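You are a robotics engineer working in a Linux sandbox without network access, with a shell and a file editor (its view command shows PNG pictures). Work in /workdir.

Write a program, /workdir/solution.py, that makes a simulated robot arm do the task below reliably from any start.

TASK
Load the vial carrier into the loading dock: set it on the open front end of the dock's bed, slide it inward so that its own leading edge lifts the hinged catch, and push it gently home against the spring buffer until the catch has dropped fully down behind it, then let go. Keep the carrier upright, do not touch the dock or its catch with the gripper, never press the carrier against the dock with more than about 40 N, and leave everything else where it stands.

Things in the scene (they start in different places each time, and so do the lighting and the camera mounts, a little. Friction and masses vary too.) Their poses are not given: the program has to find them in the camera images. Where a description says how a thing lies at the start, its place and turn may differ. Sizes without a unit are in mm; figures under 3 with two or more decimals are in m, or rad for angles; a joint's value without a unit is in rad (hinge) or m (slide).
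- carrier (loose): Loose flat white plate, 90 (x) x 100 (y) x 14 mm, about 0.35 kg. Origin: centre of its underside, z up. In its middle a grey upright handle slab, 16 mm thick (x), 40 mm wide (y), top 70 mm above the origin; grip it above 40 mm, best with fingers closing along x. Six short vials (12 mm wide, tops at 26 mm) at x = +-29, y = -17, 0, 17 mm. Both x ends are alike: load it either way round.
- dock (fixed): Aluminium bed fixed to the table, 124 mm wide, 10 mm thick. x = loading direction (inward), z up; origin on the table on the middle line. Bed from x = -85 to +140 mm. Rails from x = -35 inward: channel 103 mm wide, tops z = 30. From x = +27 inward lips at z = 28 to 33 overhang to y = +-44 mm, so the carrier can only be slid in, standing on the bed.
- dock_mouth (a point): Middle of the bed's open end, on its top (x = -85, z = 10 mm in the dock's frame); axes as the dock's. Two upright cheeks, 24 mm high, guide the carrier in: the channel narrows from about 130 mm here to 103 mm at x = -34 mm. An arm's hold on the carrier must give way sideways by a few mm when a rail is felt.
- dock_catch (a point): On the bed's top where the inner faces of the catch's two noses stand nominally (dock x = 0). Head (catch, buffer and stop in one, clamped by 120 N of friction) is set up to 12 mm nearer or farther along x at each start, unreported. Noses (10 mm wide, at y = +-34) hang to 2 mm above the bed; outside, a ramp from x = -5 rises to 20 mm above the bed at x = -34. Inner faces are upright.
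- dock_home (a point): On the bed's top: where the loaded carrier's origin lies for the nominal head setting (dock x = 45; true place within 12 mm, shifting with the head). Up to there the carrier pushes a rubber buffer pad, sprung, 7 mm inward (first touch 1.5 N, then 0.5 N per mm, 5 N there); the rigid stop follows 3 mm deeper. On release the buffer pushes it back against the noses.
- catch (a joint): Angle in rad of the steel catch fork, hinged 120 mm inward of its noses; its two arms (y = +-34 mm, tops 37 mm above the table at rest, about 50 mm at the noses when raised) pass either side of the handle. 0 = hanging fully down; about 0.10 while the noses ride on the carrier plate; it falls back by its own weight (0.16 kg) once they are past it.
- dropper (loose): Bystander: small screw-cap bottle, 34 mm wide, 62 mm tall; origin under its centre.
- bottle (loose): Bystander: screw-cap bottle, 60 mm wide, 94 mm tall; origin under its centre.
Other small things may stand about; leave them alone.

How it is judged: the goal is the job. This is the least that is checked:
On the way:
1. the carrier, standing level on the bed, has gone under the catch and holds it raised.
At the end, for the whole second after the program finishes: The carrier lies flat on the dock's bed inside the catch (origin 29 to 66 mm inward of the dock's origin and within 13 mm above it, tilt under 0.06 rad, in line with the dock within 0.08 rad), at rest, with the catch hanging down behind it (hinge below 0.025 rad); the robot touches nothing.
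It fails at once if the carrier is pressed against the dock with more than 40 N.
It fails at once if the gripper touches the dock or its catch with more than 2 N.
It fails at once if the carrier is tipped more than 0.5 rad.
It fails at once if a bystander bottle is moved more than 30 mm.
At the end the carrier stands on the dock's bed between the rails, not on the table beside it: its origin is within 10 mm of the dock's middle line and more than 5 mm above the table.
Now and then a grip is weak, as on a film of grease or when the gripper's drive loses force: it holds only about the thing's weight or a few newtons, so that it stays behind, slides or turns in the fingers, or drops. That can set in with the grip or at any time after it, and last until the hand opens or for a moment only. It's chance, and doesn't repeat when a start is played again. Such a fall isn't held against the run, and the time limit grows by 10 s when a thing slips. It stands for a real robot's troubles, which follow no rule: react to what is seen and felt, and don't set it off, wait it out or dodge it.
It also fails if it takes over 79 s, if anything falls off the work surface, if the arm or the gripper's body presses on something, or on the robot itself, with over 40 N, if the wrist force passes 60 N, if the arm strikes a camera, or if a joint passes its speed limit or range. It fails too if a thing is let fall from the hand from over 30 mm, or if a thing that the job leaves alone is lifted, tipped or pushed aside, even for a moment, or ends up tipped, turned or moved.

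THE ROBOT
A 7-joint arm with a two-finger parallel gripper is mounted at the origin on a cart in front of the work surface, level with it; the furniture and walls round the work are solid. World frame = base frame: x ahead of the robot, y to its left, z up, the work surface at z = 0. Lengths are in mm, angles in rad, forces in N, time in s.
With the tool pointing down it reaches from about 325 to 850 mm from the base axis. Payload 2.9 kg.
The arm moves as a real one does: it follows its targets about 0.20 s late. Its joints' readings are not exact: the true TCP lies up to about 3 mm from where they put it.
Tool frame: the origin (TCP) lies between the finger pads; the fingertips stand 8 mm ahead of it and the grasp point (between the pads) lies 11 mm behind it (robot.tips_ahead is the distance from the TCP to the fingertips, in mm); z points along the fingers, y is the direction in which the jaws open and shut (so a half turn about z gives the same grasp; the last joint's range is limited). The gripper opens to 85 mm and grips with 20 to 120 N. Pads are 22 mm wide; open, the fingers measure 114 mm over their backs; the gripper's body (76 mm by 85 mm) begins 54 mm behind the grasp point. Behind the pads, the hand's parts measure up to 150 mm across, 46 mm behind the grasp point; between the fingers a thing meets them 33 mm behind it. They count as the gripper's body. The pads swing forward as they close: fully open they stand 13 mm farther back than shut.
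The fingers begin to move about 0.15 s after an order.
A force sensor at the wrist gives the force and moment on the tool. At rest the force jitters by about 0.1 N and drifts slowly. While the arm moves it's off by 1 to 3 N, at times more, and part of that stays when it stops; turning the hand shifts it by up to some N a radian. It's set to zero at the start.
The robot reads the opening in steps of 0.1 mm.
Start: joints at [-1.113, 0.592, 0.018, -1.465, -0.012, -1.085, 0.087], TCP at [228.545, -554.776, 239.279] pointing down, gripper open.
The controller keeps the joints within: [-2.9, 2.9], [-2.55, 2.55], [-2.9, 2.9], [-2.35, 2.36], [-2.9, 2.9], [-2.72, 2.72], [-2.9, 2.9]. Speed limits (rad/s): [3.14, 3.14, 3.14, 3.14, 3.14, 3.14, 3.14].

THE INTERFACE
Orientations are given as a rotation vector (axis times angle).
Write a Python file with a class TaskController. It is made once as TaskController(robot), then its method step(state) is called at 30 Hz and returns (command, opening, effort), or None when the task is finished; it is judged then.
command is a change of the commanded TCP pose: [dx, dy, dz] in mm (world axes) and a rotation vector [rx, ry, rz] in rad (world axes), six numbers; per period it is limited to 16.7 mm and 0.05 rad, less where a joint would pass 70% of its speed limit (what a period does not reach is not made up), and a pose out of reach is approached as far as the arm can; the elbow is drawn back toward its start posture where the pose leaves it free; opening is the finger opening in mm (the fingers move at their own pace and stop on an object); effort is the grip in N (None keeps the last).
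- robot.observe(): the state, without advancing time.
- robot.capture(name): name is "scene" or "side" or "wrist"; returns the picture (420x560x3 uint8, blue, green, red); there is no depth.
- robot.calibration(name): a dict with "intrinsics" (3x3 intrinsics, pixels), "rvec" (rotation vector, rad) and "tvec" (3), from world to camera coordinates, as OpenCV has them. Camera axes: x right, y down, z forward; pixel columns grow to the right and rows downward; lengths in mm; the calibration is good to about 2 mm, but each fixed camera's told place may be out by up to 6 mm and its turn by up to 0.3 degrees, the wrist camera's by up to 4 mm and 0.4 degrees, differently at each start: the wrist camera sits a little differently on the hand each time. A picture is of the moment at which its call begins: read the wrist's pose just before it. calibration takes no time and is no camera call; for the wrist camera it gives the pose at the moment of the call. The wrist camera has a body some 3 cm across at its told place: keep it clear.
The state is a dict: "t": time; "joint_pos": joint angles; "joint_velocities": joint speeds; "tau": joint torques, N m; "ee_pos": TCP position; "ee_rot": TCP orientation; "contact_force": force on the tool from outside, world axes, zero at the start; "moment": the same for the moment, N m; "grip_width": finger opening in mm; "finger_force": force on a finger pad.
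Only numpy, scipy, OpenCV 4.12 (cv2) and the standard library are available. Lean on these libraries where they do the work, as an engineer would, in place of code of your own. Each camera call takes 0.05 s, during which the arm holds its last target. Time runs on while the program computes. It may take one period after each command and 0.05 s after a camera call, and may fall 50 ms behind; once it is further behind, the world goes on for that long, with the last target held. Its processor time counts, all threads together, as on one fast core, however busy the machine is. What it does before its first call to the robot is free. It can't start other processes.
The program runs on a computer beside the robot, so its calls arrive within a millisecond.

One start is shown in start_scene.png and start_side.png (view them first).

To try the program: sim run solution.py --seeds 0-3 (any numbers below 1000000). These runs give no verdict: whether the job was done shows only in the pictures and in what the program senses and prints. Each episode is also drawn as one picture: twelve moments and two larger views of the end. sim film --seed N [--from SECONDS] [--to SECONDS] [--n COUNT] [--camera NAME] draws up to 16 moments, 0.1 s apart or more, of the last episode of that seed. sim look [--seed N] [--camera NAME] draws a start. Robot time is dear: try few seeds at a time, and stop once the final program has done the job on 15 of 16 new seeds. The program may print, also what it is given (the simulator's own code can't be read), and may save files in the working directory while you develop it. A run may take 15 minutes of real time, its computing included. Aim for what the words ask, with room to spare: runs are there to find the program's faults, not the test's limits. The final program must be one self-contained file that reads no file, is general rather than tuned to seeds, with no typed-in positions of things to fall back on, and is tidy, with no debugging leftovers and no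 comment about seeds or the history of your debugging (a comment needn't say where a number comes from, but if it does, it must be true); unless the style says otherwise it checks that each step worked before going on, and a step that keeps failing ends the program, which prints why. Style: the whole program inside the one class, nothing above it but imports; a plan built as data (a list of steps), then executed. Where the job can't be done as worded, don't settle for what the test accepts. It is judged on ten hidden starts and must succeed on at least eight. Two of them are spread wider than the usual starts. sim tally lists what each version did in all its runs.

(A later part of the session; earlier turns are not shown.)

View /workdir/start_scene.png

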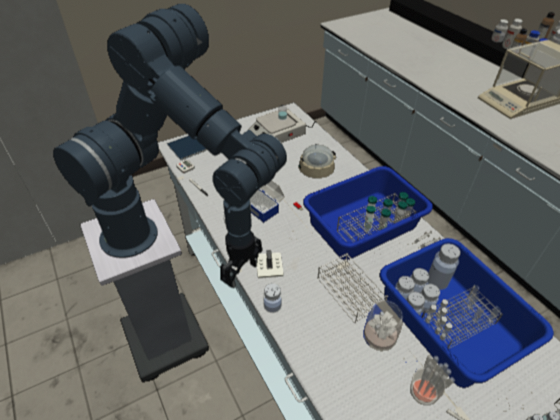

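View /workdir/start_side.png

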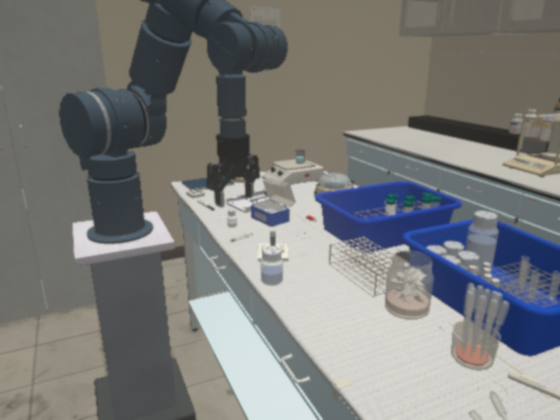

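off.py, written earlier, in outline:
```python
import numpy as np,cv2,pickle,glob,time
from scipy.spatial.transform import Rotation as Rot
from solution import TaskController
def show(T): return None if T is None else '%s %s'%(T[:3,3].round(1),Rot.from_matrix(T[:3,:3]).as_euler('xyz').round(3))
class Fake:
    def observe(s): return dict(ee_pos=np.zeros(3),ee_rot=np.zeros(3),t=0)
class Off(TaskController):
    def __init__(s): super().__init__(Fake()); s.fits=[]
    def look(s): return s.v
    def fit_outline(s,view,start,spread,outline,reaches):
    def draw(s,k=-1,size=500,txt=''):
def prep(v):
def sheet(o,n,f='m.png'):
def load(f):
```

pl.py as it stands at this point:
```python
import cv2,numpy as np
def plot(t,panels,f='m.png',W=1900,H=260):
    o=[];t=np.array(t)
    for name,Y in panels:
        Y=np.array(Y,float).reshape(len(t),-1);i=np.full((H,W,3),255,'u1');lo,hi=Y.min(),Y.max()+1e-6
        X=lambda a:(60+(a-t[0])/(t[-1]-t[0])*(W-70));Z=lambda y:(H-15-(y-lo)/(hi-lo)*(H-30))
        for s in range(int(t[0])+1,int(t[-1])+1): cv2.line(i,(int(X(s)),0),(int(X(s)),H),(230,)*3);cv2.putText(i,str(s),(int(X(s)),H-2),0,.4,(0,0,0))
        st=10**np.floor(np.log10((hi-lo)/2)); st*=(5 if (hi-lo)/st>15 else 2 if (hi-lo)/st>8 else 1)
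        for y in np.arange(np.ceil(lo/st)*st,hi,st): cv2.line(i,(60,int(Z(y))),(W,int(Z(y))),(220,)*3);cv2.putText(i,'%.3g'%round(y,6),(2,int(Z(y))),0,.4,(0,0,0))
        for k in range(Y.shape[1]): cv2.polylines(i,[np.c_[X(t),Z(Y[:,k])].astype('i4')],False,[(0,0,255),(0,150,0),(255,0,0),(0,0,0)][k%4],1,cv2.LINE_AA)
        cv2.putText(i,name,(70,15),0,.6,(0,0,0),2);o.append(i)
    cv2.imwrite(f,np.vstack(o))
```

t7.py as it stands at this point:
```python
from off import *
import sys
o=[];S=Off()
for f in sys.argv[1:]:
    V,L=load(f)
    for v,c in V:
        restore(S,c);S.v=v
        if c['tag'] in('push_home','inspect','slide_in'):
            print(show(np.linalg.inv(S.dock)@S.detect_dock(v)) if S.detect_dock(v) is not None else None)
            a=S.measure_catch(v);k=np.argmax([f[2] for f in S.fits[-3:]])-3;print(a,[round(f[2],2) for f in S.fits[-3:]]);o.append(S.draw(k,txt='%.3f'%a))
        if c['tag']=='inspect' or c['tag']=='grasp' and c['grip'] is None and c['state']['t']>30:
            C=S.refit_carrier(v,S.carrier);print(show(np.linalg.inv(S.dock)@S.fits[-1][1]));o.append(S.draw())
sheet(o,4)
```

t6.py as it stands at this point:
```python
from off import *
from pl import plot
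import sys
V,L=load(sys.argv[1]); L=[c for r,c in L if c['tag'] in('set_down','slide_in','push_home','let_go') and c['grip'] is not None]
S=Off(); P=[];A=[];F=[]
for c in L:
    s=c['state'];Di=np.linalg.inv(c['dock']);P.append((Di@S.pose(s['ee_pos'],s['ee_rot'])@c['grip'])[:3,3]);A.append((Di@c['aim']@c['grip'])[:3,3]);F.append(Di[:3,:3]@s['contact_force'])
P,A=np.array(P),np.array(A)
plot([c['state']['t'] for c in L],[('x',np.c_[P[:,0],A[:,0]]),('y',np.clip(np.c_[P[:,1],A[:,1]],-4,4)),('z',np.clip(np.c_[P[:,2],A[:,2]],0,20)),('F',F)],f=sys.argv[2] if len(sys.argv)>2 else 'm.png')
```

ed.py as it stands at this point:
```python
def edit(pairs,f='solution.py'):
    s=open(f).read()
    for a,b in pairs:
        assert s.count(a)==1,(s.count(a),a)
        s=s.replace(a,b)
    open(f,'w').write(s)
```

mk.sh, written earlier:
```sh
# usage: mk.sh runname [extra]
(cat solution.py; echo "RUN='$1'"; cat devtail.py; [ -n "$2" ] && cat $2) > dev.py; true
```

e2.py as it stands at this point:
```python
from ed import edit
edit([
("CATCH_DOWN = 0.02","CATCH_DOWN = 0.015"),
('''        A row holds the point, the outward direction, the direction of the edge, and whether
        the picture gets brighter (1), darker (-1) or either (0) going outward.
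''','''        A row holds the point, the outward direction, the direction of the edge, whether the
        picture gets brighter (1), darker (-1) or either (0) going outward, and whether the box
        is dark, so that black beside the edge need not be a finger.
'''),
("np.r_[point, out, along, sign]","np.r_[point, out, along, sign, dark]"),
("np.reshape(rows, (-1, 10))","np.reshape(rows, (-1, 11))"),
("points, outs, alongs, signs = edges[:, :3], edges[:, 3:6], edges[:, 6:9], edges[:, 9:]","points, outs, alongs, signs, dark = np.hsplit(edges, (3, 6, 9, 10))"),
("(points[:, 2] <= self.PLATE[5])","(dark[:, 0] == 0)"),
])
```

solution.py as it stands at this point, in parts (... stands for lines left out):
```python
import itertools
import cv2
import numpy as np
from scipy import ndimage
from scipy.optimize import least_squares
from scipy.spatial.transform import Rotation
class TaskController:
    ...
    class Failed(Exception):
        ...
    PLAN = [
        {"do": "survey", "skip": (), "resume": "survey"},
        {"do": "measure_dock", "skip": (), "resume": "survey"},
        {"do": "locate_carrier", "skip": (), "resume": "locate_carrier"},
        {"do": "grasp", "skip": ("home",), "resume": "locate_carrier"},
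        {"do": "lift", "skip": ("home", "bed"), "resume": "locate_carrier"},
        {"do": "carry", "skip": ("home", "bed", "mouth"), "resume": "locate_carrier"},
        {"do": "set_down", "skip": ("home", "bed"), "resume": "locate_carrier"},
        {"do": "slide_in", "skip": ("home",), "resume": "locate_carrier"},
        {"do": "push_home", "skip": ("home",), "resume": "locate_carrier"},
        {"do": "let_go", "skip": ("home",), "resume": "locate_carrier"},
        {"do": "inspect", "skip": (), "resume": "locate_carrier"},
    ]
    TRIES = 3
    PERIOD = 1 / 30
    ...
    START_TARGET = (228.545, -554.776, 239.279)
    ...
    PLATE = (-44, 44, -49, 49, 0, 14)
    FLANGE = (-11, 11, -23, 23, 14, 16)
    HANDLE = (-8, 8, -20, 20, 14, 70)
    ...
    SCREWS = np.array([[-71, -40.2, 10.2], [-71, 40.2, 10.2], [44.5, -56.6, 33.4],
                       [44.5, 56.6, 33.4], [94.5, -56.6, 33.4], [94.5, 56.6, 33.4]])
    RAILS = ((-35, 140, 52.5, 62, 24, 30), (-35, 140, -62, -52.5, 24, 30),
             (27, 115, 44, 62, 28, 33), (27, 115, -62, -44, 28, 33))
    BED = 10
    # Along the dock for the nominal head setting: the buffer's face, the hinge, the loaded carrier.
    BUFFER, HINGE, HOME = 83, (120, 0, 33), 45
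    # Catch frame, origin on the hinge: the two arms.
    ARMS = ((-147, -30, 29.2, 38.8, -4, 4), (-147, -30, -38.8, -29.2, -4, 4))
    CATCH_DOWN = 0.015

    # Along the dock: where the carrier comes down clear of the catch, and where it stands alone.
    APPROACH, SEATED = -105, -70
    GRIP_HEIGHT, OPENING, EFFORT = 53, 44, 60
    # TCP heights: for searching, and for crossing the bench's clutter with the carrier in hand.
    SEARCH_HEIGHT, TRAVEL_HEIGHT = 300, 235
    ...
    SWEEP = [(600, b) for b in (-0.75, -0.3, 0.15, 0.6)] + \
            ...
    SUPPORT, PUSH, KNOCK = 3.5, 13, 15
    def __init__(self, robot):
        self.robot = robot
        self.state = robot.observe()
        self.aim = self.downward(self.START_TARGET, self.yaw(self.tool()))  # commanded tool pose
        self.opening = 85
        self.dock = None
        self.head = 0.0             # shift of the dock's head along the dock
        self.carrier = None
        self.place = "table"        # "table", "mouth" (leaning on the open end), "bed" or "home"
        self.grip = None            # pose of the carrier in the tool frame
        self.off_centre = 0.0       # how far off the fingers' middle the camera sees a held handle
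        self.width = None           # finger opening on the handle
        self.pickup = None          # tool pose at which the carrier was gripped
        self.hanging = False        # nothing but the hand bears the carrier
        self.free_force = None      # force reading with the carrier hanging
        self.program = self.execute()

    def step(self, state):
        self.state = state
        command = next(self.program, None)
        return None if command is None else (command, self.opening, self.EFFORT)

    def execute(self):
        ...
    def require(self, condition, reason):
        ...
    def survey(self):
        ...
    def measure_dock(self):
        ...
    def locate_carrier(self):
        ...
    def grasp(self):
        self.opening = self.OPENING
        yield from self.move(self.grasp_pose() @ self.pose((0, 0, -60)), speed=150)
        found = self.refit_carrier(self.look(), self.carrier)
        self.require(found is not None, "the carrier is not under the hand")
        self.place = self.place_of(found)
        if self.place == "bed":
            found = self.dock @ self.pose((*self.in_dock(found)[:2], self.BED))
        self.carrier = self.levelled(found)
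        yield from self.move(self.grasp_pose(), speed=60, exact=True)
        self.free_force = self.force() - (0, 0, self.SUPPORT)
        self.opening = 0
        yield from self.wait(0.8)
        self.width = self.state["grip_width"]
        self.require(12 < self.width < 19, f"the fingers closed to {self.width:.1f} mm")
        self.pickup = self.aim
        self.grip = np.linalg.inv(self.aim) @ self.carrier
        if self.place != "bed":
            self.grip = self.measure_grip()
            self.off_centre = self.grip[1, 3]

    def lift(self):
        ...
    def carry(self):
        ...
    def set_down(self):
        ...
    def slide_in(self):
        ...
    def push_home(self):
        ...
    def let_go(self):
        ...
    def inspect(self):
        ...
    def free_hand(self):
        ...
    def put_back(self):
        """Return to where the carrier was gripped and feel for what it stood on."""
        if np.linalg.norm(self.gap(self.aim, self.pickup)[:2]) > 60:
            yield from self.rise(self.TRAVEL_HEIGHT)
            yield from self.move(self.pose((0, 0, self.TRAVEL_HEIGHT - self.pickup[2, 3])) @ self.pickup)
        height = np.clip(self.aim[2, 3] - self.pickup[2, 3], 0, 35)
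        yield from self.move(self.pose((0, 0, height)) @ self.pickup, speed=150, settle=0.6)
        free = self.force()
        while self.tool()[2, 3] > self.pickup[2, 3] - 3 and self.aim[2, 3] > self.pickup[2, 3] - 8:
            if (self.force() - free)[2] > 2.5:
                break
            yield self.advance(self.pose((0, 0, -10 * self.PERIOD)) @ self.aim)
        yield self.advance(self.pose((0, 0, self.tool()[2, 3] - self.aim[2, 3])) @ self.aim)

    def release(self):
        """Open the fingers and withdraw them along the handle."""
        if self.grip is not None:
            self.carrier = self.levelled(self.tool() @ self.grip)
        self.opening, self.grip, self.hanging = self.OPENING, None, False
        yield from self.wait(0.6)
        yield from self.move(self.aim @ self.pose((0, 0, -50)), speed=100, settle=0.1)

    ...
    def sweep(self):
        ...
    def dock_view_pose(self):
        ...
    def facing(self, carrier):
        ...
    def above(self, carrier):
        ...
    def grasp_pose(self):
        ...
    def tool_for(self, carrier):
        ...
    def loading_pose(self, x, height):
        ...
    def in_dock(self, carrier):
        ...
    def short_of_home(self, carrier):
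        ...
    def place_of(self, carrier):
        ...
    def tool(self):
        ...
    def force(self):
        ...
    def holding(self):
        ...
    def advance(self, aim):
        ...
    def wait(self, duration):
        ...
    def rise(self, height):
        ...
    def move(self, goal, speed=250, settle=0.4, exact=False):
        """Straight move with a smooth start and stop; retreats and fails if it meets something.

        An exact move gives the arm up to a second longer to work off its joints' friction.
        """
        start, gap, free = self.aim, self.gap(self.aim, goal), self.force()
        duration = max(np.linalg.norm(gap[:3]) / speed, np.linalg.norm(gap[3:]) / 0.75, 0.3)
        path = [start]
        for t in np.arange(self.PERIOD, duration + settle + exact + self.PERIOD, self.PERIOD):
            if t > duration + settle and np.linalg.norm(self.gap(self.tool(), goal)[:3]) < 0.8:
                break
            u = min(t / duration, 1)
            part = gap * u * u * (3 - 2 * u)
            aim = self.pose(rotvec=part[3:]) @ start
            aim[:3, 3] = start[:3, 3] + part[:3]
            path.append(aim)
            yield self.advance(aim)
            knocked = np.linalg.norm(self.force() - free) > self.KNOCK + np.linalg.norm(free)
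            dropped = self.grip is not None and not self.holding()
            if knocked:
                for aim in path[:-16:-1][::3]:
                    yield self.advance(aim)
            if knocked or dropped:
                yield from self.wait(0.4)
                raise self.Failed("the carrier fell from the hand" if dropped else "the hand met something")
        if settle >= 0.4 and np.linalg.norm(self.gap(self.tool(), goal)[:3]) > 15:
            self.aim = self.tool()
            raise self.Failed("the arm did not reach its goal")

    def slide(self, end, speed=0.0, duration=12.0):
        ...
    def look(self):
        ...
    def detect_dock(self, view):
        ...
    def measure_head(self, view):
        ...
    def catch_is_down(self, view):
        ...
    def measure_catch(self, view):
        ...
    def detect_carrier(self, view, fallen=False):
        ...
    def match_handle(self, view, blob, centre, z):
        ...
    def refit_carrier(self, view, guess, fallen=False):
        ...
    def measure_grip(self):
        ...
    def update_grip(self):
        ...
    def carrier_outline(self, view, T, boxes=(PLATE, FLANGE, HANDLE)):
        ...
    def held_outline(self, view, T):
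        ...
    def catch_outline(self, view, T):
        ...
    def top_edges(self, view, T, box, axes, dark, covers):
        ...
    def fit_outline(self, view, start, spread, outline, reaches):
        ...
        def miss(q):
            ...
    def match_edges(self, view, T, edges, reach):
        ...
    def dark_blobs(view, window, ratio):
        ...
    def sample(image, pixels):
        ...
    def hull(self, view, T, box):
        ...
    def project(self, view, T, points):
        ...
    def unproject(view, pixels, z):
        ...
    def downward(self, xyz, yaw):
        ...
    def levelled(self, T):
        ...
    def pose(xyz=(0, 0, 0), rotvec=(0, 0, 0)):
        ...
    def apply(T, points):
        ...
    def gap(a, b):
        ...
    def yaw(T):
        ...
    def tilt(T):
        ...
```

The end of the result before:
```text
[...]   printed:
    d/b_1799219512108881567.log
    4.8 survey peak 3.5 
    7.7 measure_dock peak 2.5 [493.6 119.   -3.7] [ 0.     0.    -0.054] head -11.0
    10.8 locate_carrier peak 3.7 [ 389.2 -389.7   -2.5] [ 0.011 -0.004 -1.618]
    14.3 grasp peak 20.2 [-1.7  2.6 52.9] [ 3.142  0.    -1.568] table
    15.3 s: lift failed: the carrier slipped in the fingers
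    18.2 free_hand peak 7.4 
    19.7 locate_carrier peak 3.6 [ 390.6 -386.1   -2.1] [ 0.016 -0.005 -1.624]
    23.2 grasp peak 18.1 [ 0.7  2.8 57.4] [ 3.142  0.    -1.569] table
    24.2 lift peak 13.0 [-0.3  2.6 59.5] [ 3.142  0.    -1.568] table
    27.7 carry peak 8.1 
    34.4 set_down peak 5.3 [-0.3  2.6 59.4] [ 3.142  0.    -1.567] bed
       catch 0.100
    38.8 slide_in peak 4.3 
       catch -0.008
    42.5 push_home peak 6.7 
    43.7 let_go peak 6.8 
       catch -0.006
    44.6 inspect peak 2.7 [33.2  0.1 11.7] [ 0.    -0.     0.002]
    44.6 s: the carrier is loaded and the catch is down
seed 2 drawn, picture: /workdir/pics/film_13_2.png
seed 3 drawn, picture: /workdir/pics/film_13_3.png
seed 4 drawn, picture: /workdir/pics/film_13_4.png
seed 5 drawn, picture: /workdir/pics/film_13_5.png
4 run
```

```bash
cd /workdir; cat > t9.py <<'E'
from off import *
from pl import plot
import sys
o=[];S=Off();pan=[]
for f in sys.argv[1:]:
    V,L=load(f);print(f)
    for v,c in V:
        restore(S,c);S.v=v
        if c['grip'] is not None and c['tag'] in('grasp','lift','carry','set_down'):
            n=len(S.fits)
            try: S.measure_grip()
            except Exception as e: print(e)
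            print(' %.1f'%c['state']['t'],c['tag'],show(np.linalg.inv(v['tool'])@S.fits[-1][1]),len(S.fits)-n,round(S.fits[-1][2],2),'tcp z %.1f'%v['tool'][2,3],c['state']['contact_force'],c['state']['grip_width'],round(c['state']['finger_force']))
            if c['tag'] in('grasp','lift'):o.append(S.draw(txt=c['tag']))
    L=[c for r,c in L if 13<c['state']['t']<26][:370]
    pan+=[('F',[c['state']['contact_force'] for c in L]),('z',[np.clip([c['state']['ee_pos'][2],c['aim'][2,3]],45,75) for c in L])]
sheet(o,4)
plot([c['state']['t'] for c in L],pan,f='m2.png')
E
python3 t9.py d/b_1799219512293763639.log d/b_1799219512108881567.log
```

View /workdir/m.png

View /workdir/m2.png

```text
d/b_1799219512293763639.log
 13.9 grasp [ 0.7  1.4 51.6] [-3.139  0.001 -1.571] 1 1.0 tcp z 50.5 [ 1.007 -0.552  0.607] 15.873000000000001 9
 14.9 lift [ 0.6  1.4 70.4] [-3.136 -0.    -1.57 ] 1 1.0 tcp z 69.2 [ 0.971 -0.241  0.568] 15.651000000000002 9
 25.1 grasp [ 1.2  1.6 52.9] [-3.14  -0.001 -1.57 ] 1 1.0 tcp z 51.7 [1.015 0.022 2.592] 14.874 61
 26.1 lift [ 1.2  1.6 53. ] [ 3.142  0.001 -1.57 ] 1 1.0 tcp z 69.5 [ 0.164  0.242 -4.372] 14.874 60
 27.1 carry [ 1.2  1.5 52.8] [-3.14  -0.001 -1.571] 1 1.0 tcp z 234.4 [ 0.028 -0.413 -3.333] 14.874 60
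 29.5 set_down [ 1.3  1.5 52.7] [ 3.138  0.    -1.57 ] 1 1.0 tcp z 237.3 [-0.252  1.346 -4.296] 14.874 60
 31.1 set_down [ 1.4  1.7 52.4] [ 3.137  0.001 -1.57 ] 1 1.0 tcp z 97.2 [ 0.376 -0.284 -3.609] 14.874 60
 32.5 set_down [ 1.7  1.7 52.4] [ 3.121  0.022 -1.566] 1 0.98 tcp z 70.5 [ 0.015 -0.186 -4.151] 14.874 60
d/b_1799219512108881567.log
 14.3 grasp [-1.7  2.6 52.9] [-3.136  0.001 -1.568] 1 1.0 tcp z 50.3 [ 1.861 -1.854  6.653] 14.874 65
 15.3 lift [-1.4  2.8 74. ] [-3.137 -0.    -1.567] 1 1.0 tcp z 71.6 [ 0.64  -0.68  -2.793] 13.653 55
 23.2 grasp [ 0.7  2.8 57.4] [ 3.14   0.001 -1.569] 1 1.0 tcp z 54.8 [ 1.873  0.467 12.633] 14.763 62
 24.2 lift [-0.3  2.6 59.5] [-3.139  0.    -1.568] 1 1.0 tcp z 71.3 [ 0.754 -0.705 -3.522] 14.541 65
 25.3 carry [-0.3  2.5 59.6] [ 3.139  0.001 -1.568] 1 1.0 tcp z 234.1 [ 1.072 -0.893 -2.898] 14.541 65
 27.7 set_down [-0.3  2.6 59.4] [-3.141 -0.    -1.569] 1 1.0 tcp z 236.3 [-0.044 -0.158 -3.78 ] 14.541 65
 29.2 set_down [-0.4  2.6 59.5] [-3.137 -0.001 -1.569] 1 1.0 tcp z 99.9 [ 0.3    0.453 -3.512] 14.541 65
 30.7 set_down [-0.3  2.6 59.4] [ 3.138  0.004 -1.567] 1 1.0 tcp z 74.0 [ 0.364  0.114 -3.318] 14.541 65
```

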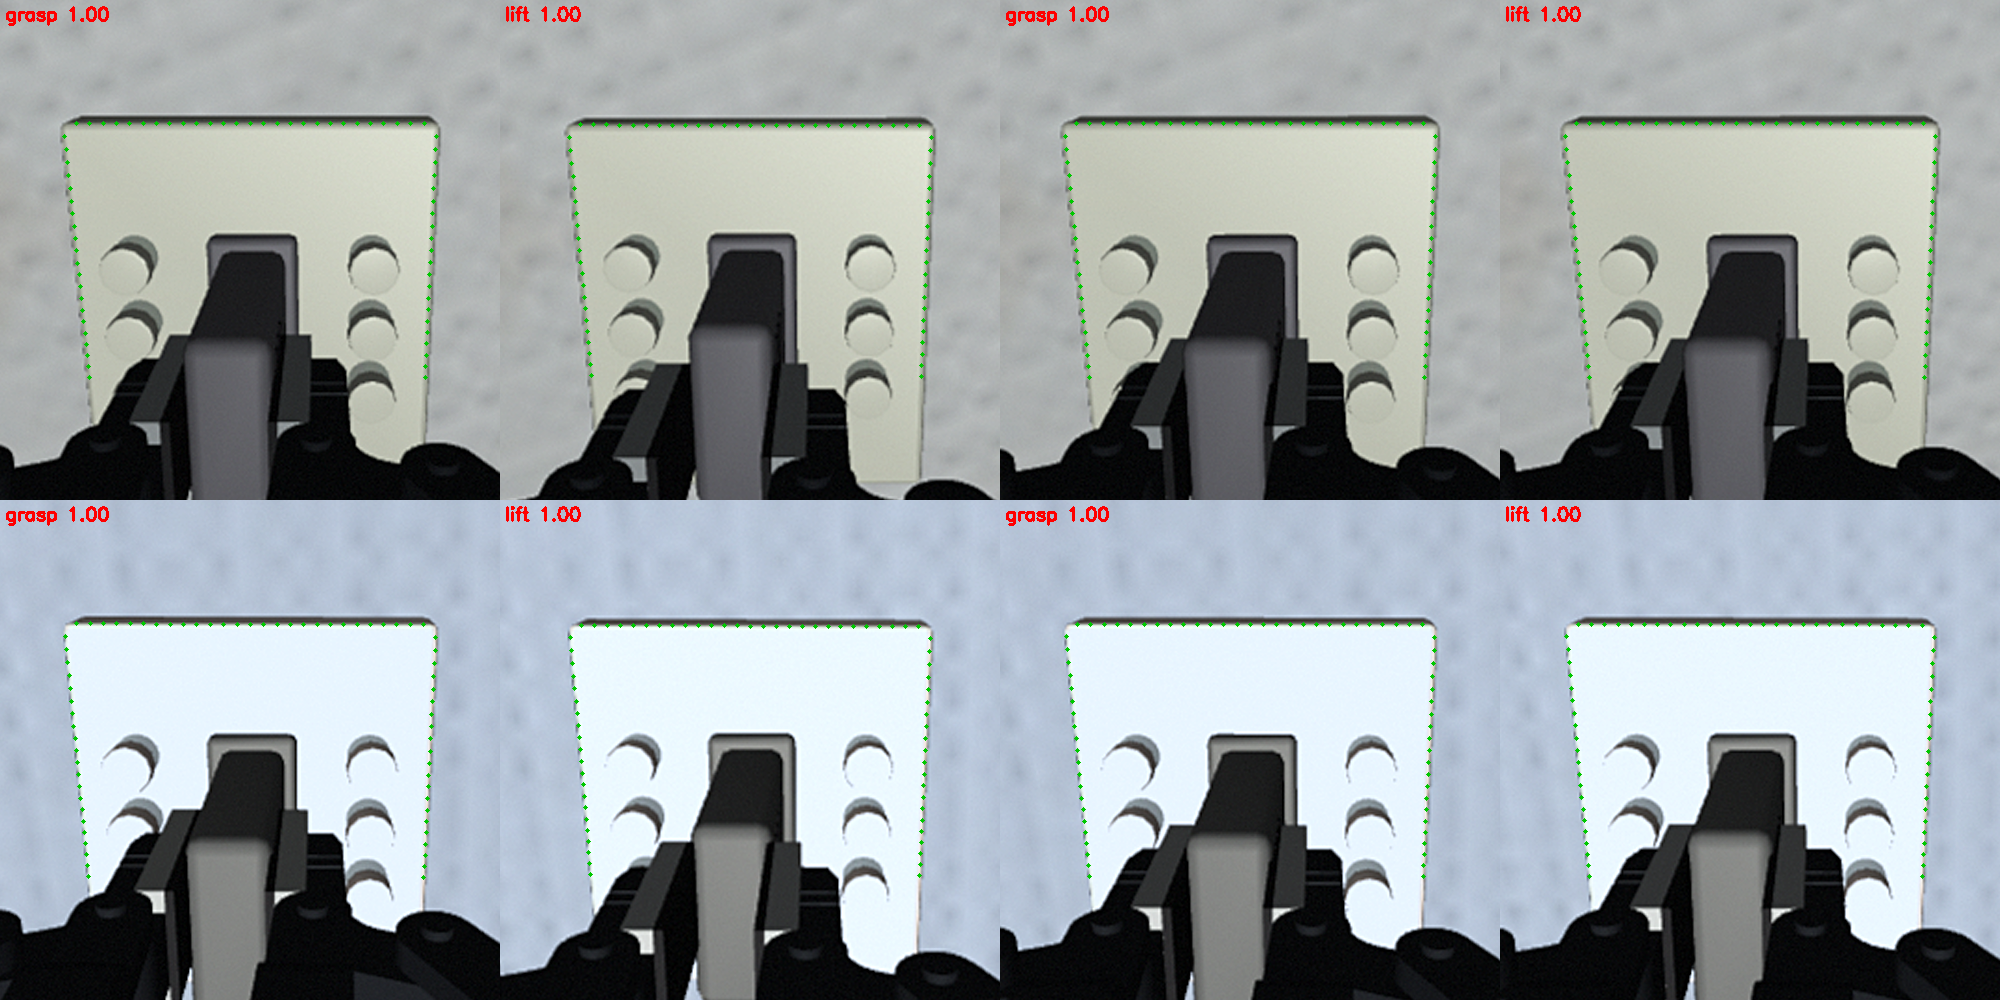

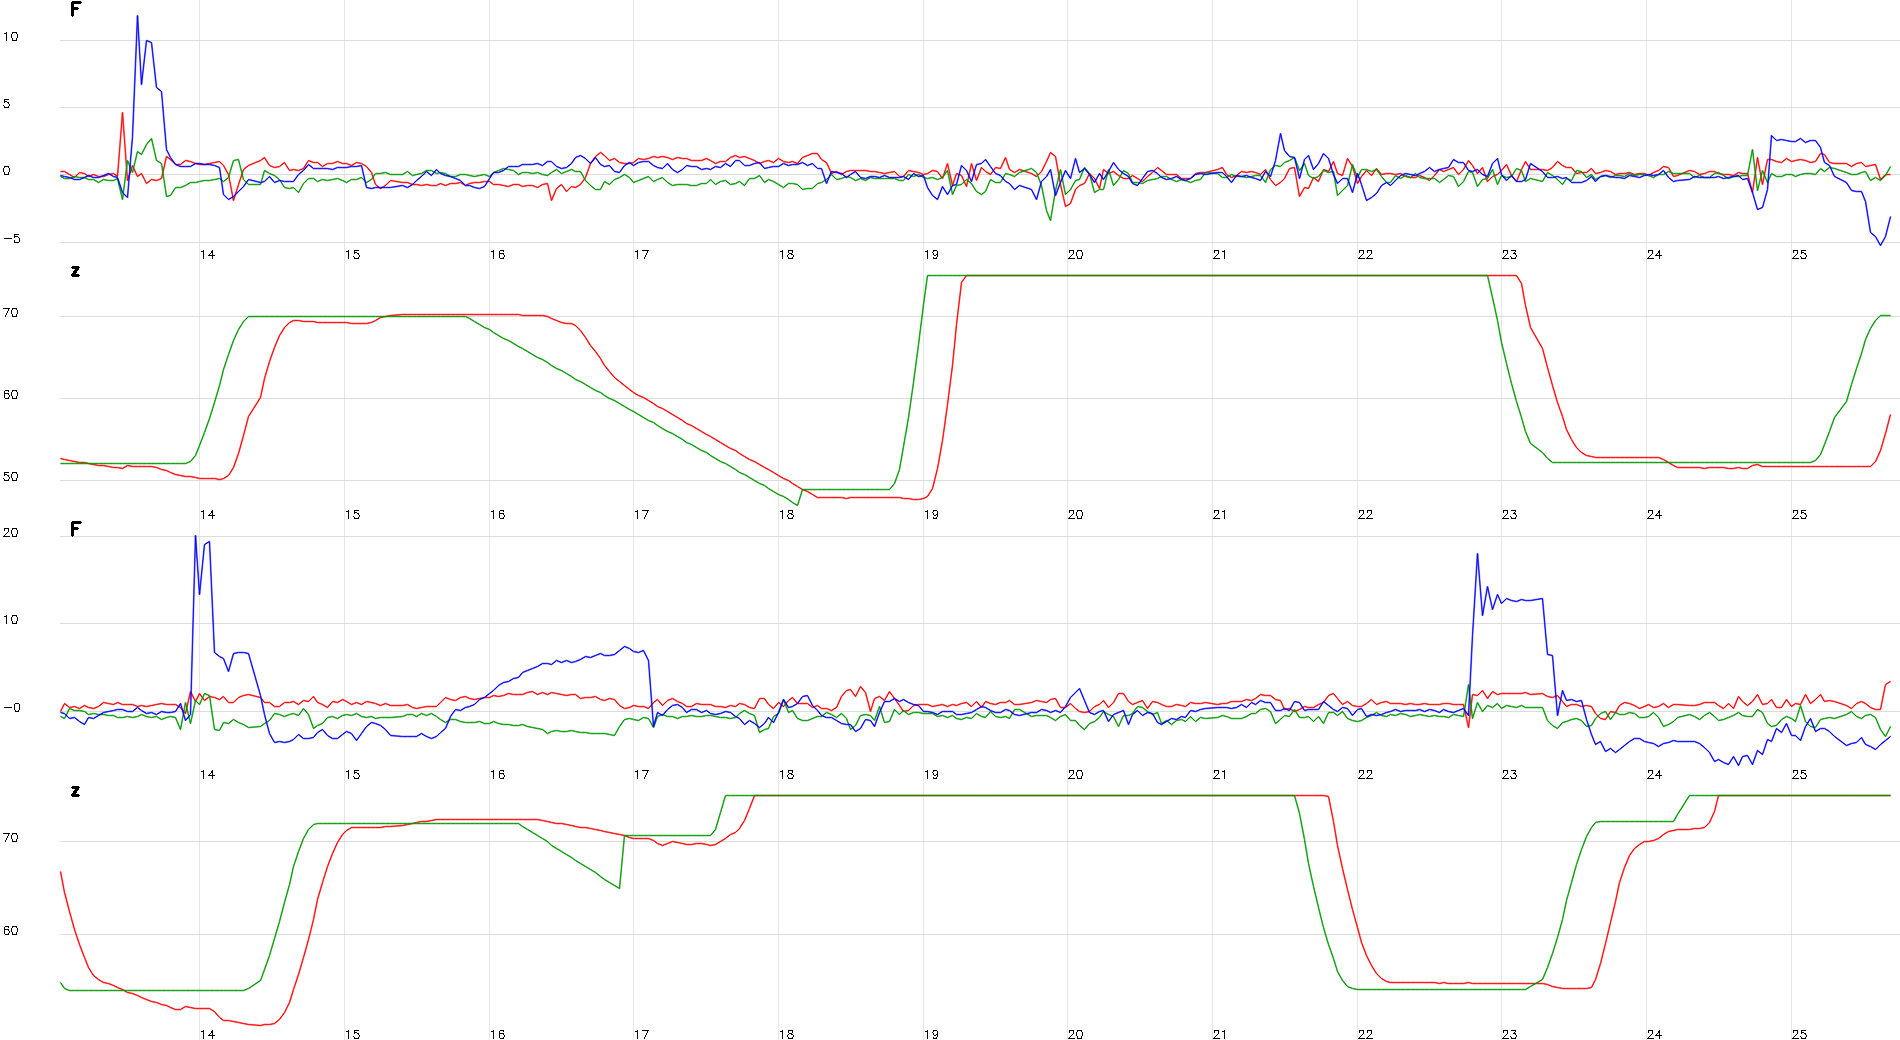

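```bash
cd /workdir; python3 t7.py d/b_* | grep -v '^\[' ; python3 t6.py d/b_1799219512293763639.log m2.png
```

View /workdir/m.png

```text
0.0954210899378007 [np.float64(0.8), np.float64(0.8), np.float64(0.8)]
-0.004329167614921707 [np.float64(0.82), np.float64(0.82), np.float64(0.83)]
-0.014951468084943003 [np.float64(0.94), np.float64(0.94), np.float64(0.93)]
0.09967553399430923 [np.float64(0.9), np.float64(0.89), np.float64(0.88)]
-0.008016639811647025 [np.float64(0.95), np.float64(0.95), np.float64(0.94)]
-0.006267936731907109 [np.float64(0.99), np.float64(0.99), np.float64(0.99)]
0.09668732976784378 [np.float64(0.87), np.float64(0.88), np.float64(0.88)]
0.003989493523554259 [np.float64(0.92), np.float64(0.92), np.float64(0.93)]
-0.005930286072191484 [np.float64(0.98), np.float64(0.98), np.float64(0.98)]
0.09668956190005489 [np.float64(0.93), np.float64(0.93), np.float64(0.93)]
0.011990107511054717 [np.float64(0.93), np.float64(0.94), np.float64(0.97)]
-0.014137738951678526 [np.float64(0.99), np.float64(0.99), np.float64(0.99)]
```

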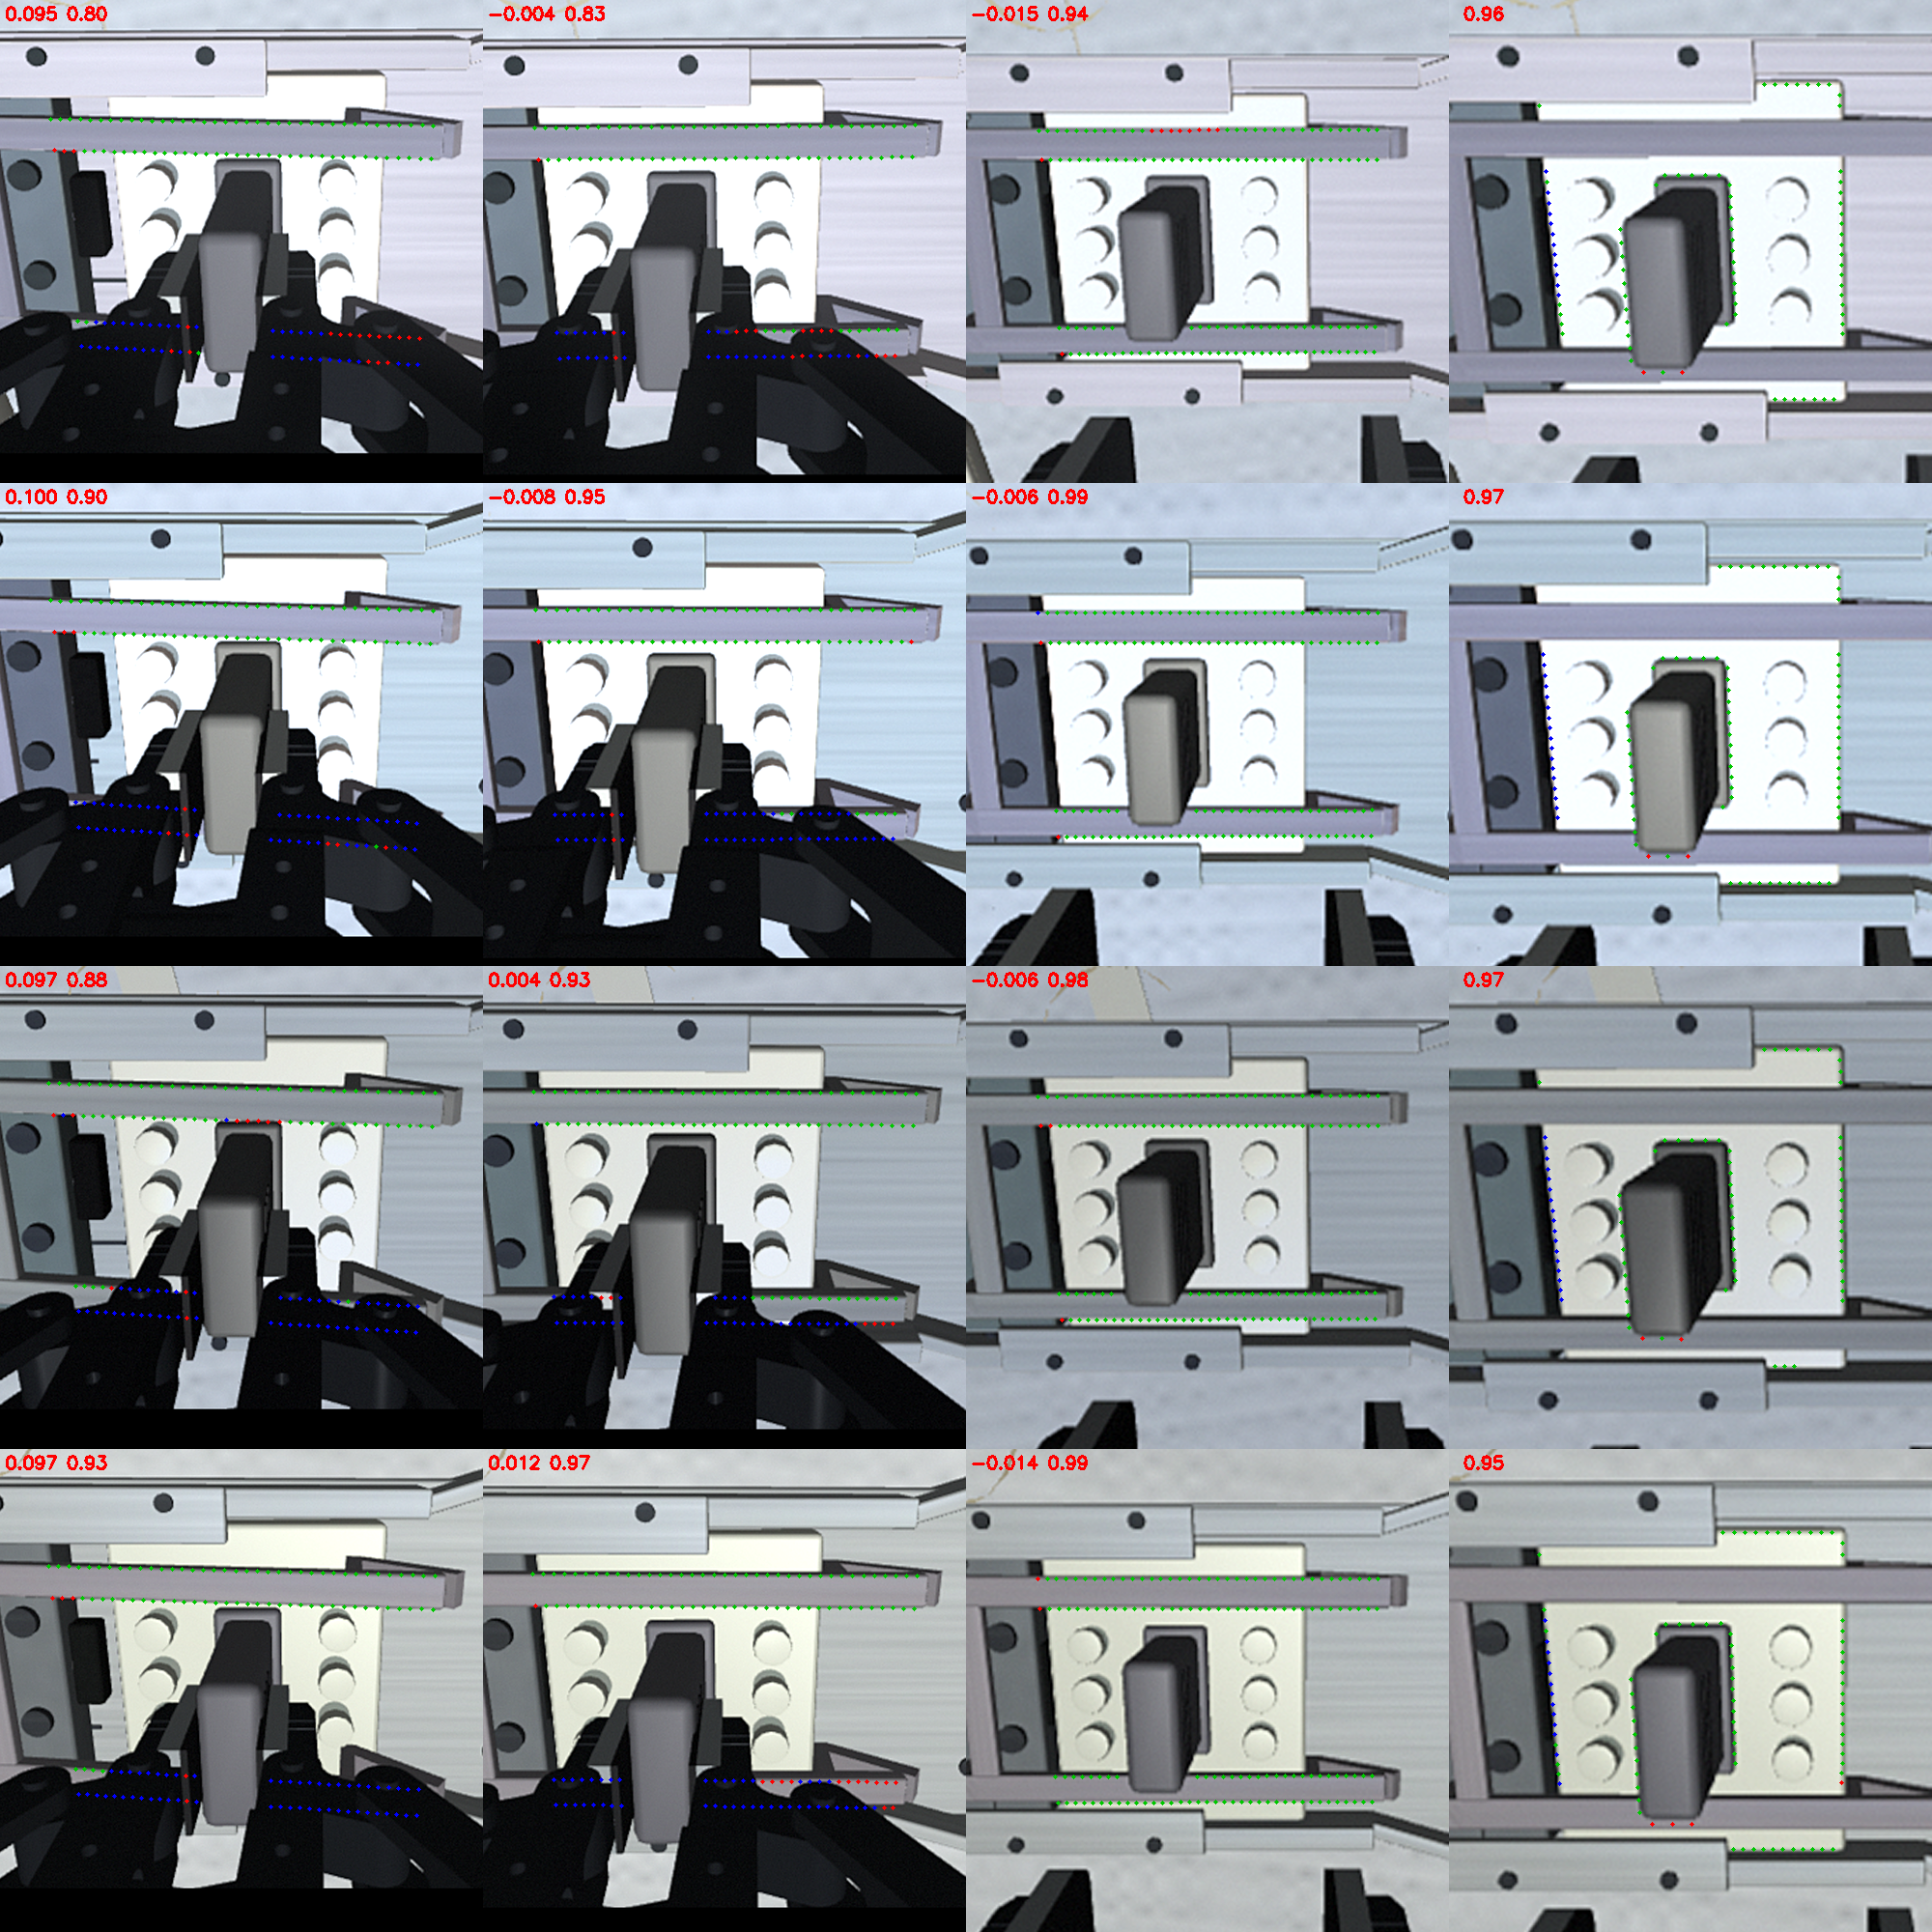

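```bash
cd /workdir; cat > e3.py <<'E'
from ed import edit
edit([
("CATCH_DOWN = 0.015","CATCH_DOWN = 0.02"),
("TRIES = 3","TRIES = 4"),
("        self.opening = 85\n","        self.opening, self.effort = 85, self.EFFORT\n"),
("(command, self.opening, self.EFFORT)","(command, self.opening, self.effort)"),
('''        self.opening = 0
        yield from self.wait(0.8)
''','''        yield from self.close_fingers()
'''),
('''    def release(self):
''','''    def close_fingers(self):
        """Build up the grip gradually, giving way as the pads swing forward and press down."""
        free = self.force()
        self.opening = 0
        for self.effort in np.r_[np.full(15, 20), np.linspace(20, self.EFFORT, 12), np.full(6, self.EFFORT)]:
            load = self.force() - free
            yield self.advance(self.pose(0.3 * self.PERIOD * (load - np.clip(load, -4, 4))) @ self.aim)

    def release(self):
'''),
('''        self.grip = np.linalg.inv(self.aim) @ self.carrier
''','''        self.grip = np.linalg.inv(self.grasp_pose()) @ self.carrier
'''),
('''self.pickup[2, 3], 0, 35)''','''self.pickup[2, 3], 0, 28)'''),
('''        free = self.force()
        while self.tool()[2, 3] > self.pickup[2, 3] - 3 and self.aim[2, 3] > self.pickup[2, 3] - 8:
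            if (self.force() - free)[2] > 2.5:
                break
''','''        touch = min(self.force()[2], self.free_force[2] + self.SUPPORT) + 2.5
        while self.force()[2] < touch and self.aim[2, 3] > self.pickup[2, 3] - 4:
'''),
('''            if t > duration + settle and np.linalg.norm(self.gap(self.tool(), goal)[:3]) < 0.8:
                break
''','''            error = np.linalg.norm(self.gap(self.tool(), goal)[:3])
            if t > duration + settle and error < 1 and np.abs(self.state["joint_velocities"]).max() < 0.01:
                break
'''),
('''        if settle >= 0.4 and np.linalg.norm(self.gap(self.tool(), goal)[:3]) > 15:''','''        if settle >= 0.4 and error > 15:'''),
])
E
python3 e3.py
cat > t10.py <<'E'
from off import *
V,L=load('d/b_1799219512293763639.log')
for r,c in L:
    if 12.7<c['state']['t']<13.5 or 23.5<c['state']['t']<24.5: print(round(c['state']['t'],2),c['state']['ee_pos'][2].round(2),np.abs(c['state']['joint_velocities']).max().round(4),end=' | ')
E
python3 t10.py
cat > inj.py <<'E'

def inject(s,r):
    if r is None: return r
    if not hasattr(s,'mode'):
        s.mode=None; s.left=0; s.done=False
    if s.dock is None: return r
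    if s.mode is None: s.mode=MODES[int(np.argmin([abs(s.dock[0,3]-x)+abs(s.dock[1,3]-y) for x,y in KEYS]))]; print('MODE',s.mode)
    p=s.state['ee_pos']
    if not s.done and s.grip is not None:
        c=s.in_dock(s.tool()@s.grip)
        go={'mid':s.tag=='carry' and p[1]>-330,'box':s.tag=='carry' and p[1]>-150,'top':s.tag=='set_down' and c[2]<150,'hover':s.tag=='set_down' and c[2]<30,'slide':s.tag=='slide_in' and c[0]>-5,'buffer':s.tag=='push_home' and s.short_of_home(s.tool()@s.grip)<3}[s.mode]
        if go: s.done=True; s.left=10; print('INJECT %.1f'%s.state['t'],p)
    if s.left>0:
        s.left-=1; return r[0],19,r[2]
    return r
TaskController.inject=inject
KEYS=[(557,120),(492,132),(542,168),(494,119)]
MODES=['mid','top','hover','slide']
E
sh mk.sh c inj.py; sim run dev.py --seeds 2-5
```

```text
12.72 59.04 0.1063 | 12.75 57.3 0.0921 | 12.78 55.84 0.0769 | 12.82 54.67 0.0615 | 12.85 53.79 0.0456 | 12.88 53.22 0.0349 | 12.92 52.9 0.027 | 12.95 52.73 0.0216 | 12.98 52.69 0.0166 | 13.02 52.66 0.0166 | 13.05 52.55 0.0147 | 13.08 52.4 0.0147 | 13.12 52.28 0.0156 | 13.15 52.18 0.0159 | 13.18 52.12 0.0158 | 13.22 52.02 0.0157 | 13.25 51.93 0.0155 | 13.28 51.83 0.0149 | 13.32 51.74 0.0144 | 13.35 51.67 0.0134 | 13.38 51.59 0.0124 | 13.42 51.51 0.0149 | 13.45 51.44 0.0532 | 13.48 51.77 0.0802 | 23.52 53.03 0.025 | 23.55 52.86 0.0184 | 23.58 52.76 0.0148 | 23.62 52.76 0.0116 | 23.65 52.77 0.0084 | 23.68 52.79 0.0049 | 23.72 52.77 0.0026 | 23.75 52.75 0.0023 | 23.78 52.74 0.0022 | 23.82 52.75 0.0022 | 23.85 52.78 0.0011 | 23.88 52.77 0.0024 | 23.92 52.74 0.0031 | 23.95 52.75 0.0033 | 23.98 52.75 0.002 | 24.02 52.73 0.0065 | 24.05 52.53 0.0158 | 24.08 52.16 0.0186 | 24.12 51.81 0.014 | 24.15 51.61 0.0064 | 24.18 51.54 0.0107 | 24.22 51.55 0.0142 | 24.25 51.53 0.008 | 24.28 51.49 0.0029 | 24.32 51.5 0.0033 | 24.35 51.52 0.003 | 24.38 51.52 0.0036 | 24.42 51.51 0.0018 | 24.45 51.5 0.002 | 24.48 51.5 0.0016 | seed 2: ran (58.68 s, 4.07 s of it while the program computed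)
  peaks (forces smoothed over 0.04 s; joint_speed as a share of its limit): {'wrist_N': 17.52, 'joint_speed': 0.47}
  printed:
    d/c_1799219687310520171.log
    4.7 survey peak 3.8 
    MODE mid
    7.7 measure_dock peak 2.5 [556.7 125.3  -2.7] [ 0.     0.    -0.162] head 2.2
    11.2 locate_carrier peak 3.6 [ 396.7 -468.8   -2.8] [ 0.013 -0.001  1.015]
    15.0 grasp peak 7.3 [ 1.4  2.7 53.2] [-3.142  0.    -1.569] table
    16.0 lift peak 6.6 [ 1.4  2.8 53.3] [ 3.142  0.    -1.569] table
    INJECT 18.1 [ 411.936 -325.695  237.169]
    19.1 s: carry failed: the carrier fell from the hand
    20.3 free_hand peak 1.6 
    32.2 locate_carrier peak 3.4 [ 434.3 -205.5    2.6] [0.002 0.016 0.372]
    36.0 grasp peak 16.7 [ 0.7  2.4 55.8] [-3.142  0.    -1.571] table
    37.0 lift peak 17.6 [ 0.6  2.3 55.8] [ 3.142  0.    -1.569] table
    39.9 carry peak 6.5 
    46.5 set_down peak 5.5 [ 0.8  2.4 55.8] [ 3.142  0.    -1.566] bed
       catch 0.096
    51.5 slide_in peak 4.0 
       catch 0.009
    55.2 push_home peak 7.1 
    56.5 let_go peak 7.4 
       catch -0.006
    57.3 inspect peak 3.4 [46.6  0.  10. ] [ 0.    -0.    -0.001]
    57.3 s: the carrier is loaded and the catch is down
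seed 3: ran (50.5 s, 0.4 s of it while the program computed)
  peaks (forces smoothed over 0.04 s; joint_speed as a share of its limit): {'wrist_N': 7.79, 'joint_speed': 0.34}
  printed:
    d/c_1799219687182505999.log
    4.7 survey peak 4.8 
    MODE top
    7.3 measure_dock peak 2.6 [492.3 132.5  -0.2] [0.    0.    0.112] head -9.8
    10.5 locate_carrier peak 3.5 [ 419.1 -387.7   -2.4] [ 0.01  -0.003 -0.368]
    15.3 grasp peak 4.2 [ 0.4  1.6 53.1] [ 3.142  0.    -1.571] table
    16.3 lift peak 4.9 [ 0.5  1.6 53.2] [ 3.142  0.    -1.57 ] table
    19.8 carry peak 6.7 
    INJECT 20.3 [395.458 123.948 200.383]
    21.3 s: set_down failed: the carrier fell from the hand
    22.5 free_hand peak 2.3 
    25.5 locate_carrier peak 2.5 [371.2 130.6  10.3] [0.016 0.015 0.755]
    30.2 grasp peak 7.0 [ 0.1  2.5 53.9] [ 3.142  0.    -1.569] mouth
    31.2 lift peak 5.0 [ 0.1  2.2 53.7] [ 3.142  0.    -1.569] mouth
    39.0 set_down peak 5.9 [ 0.6  2.4 53.4] [ 3.142  0.    -1.564] bed
       catch 0.106
    43.4 slide_in peak 2.3 
       catch 0.006
    47.1 push_home peak 7.5 
    48.3 let_go peak 7.8 
       catch -0.015
    49.1 inspect peak 2.0 [34.9  0.5 10. ] [ 0.    -0.011 -0.   ]
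    49.1 s: the carrier is loaded and the catch is down
seed 4: ran (49.88 s, 0.07 s of it while the program computed)
  peaks (forces smoothed over 0.04 s; joint_speed as a share of its limit): {'wrist_N': 16.16, 'joint_speed': 0.36}
  printed:
    d/c_1799219687272914924.log
    4.6 survey peak 3.4 
    MODE hover
    7.6 measure_dock peak 2.6 [541.8 170.   -5. ] [ 0.     0.    -0.161] head 2.4
    11.0 locate_carrier peak 3.5 [ 502.1 -400.6   -5.4] [ 0.012 -0.003  0.474]
    14.8 grasp peak 16.4 [ 0.2  1.6 58.7] [-3.142  0.    -1.574] table
    15.8 lift peak 16.4 [ 0.2  1.6 58.7] [-3.142  0.    -1.574] table
    19.6 carry peak 7.1 
    INJECT 21.8 [439.544 187.284  83.715]
    22.9 s: set_down failed: the hand met something
    24.1 free_hand peak 11.6 
    25.6 locate_carrier peak 3.0 [446.3 184.5   3.4] [ 0.007 -0.175 -0.145]
    30.4 grasp peak 4.7 [ 0.9  2.  58.3] [-3.142  0.    -1.573] mouth
    31.5 lift peak 17.3 [ 1.   2.3 58.4] [ 3.142  0.    -1.573] mouth
    37.7 set_down peak 6.4 [ 1.   2.3 58.4] [-3.142  0.    -1.573] bed
       catch 0.109
    42.7 slide_in peak 3.0 
       catch -0.003
    46.4 push_home peak 7.2 
    47.7 let_go peak 7.4 
       catch -0.009
    48.5 inspect peak 3.2 [47.1  1.3 10.5] [ 0.    -0.013 -0.   ]
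    48.5 s: the carrier is loaded and the catch is down
seed 5: ran (58.83 s, 0.27 s of it while the program computed)
  peaks (forces smoothed over 0.04 s; joint_speed as a share of its limit): {'wrist_N': 9.53, 'joint_speed': 0.33}
  printed:
    d/c_1799219687336857820.log
    4.8 survey peak 3.5 
    MODE slide
    7.7 measure_dock peak 2.5 [493.6 119.   -3.7] [ 0.     0.    -0.054] head -11.0
    10.8 locate_carrier peak 3.7 [ 389.2 -389.7   -2.4] [ 0.012 -0.004 -1.618]
    15.7 grasp peak 7.3 [ 0.2  2.7 56.9] [-3.142  0.    -1.566] table
    16.7 lift peak 4.4 [ 0.2  2.7 57. ] [ 3.142  0.    -1.566] table
    17.8 s: carry failed: the carrier slipped in the fingers
    23.1 free_hand peak 5.7 
    24.6 locate_carrier peak 2.9 [ 388.4 -387.6   -2.2] [ 0.009 -0.004 -1.623]
    28.5 grasp peak 9.6 [ 0.6  2.7 56.9] [-3.142  0.    -1.569] table
    29.5 lift peak 9.6 [ 0.6  2.7 56.9] [ 3.142  0.    -1.569] table
    33.0 carry peak 7.3 
    40.8 set_down peak 6.6 [ 0.7  2.8 56.6] [ 3.142  0.    -1.568] bed
    INJECT 44.0 [492.018 119.898  64.264]
    44.1 s: slide_in failed: the grip gave way
    45.4 free_hand peak 2.7 
    46.9 locate_carrier peak 3.4 [495.9 118.9   9.1] [ 0.    -0.    -0.054]
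    50.6 grasp peak 4.0 [ 0.   2.7 56.7] [ 3.142  0.    -1.571] bed
       catch 0.108
    51.8 slide_in peak 4.0 
       catch -0.006
    55.4 push_home peak 6.6 
    56.6 let_go peak 6.6 
       catch -0.018
    57.5 inspect peak 3.0 [33.3 -0.  11.5] [ 0.    -0.     0.001]
    57.5 s: the carrier is loaded and the catch is down
seed 2 drawn, picture: /workdir/pics/film_17_2.png
seed 3 drawn, picture: /workdir/pics/film_17_3.png
seed 4 drawn, picture: /workdir/pics/film_17_4.png
seed 5 drawn, picture: /workdir/pics/film_17_5.png
4 run
```

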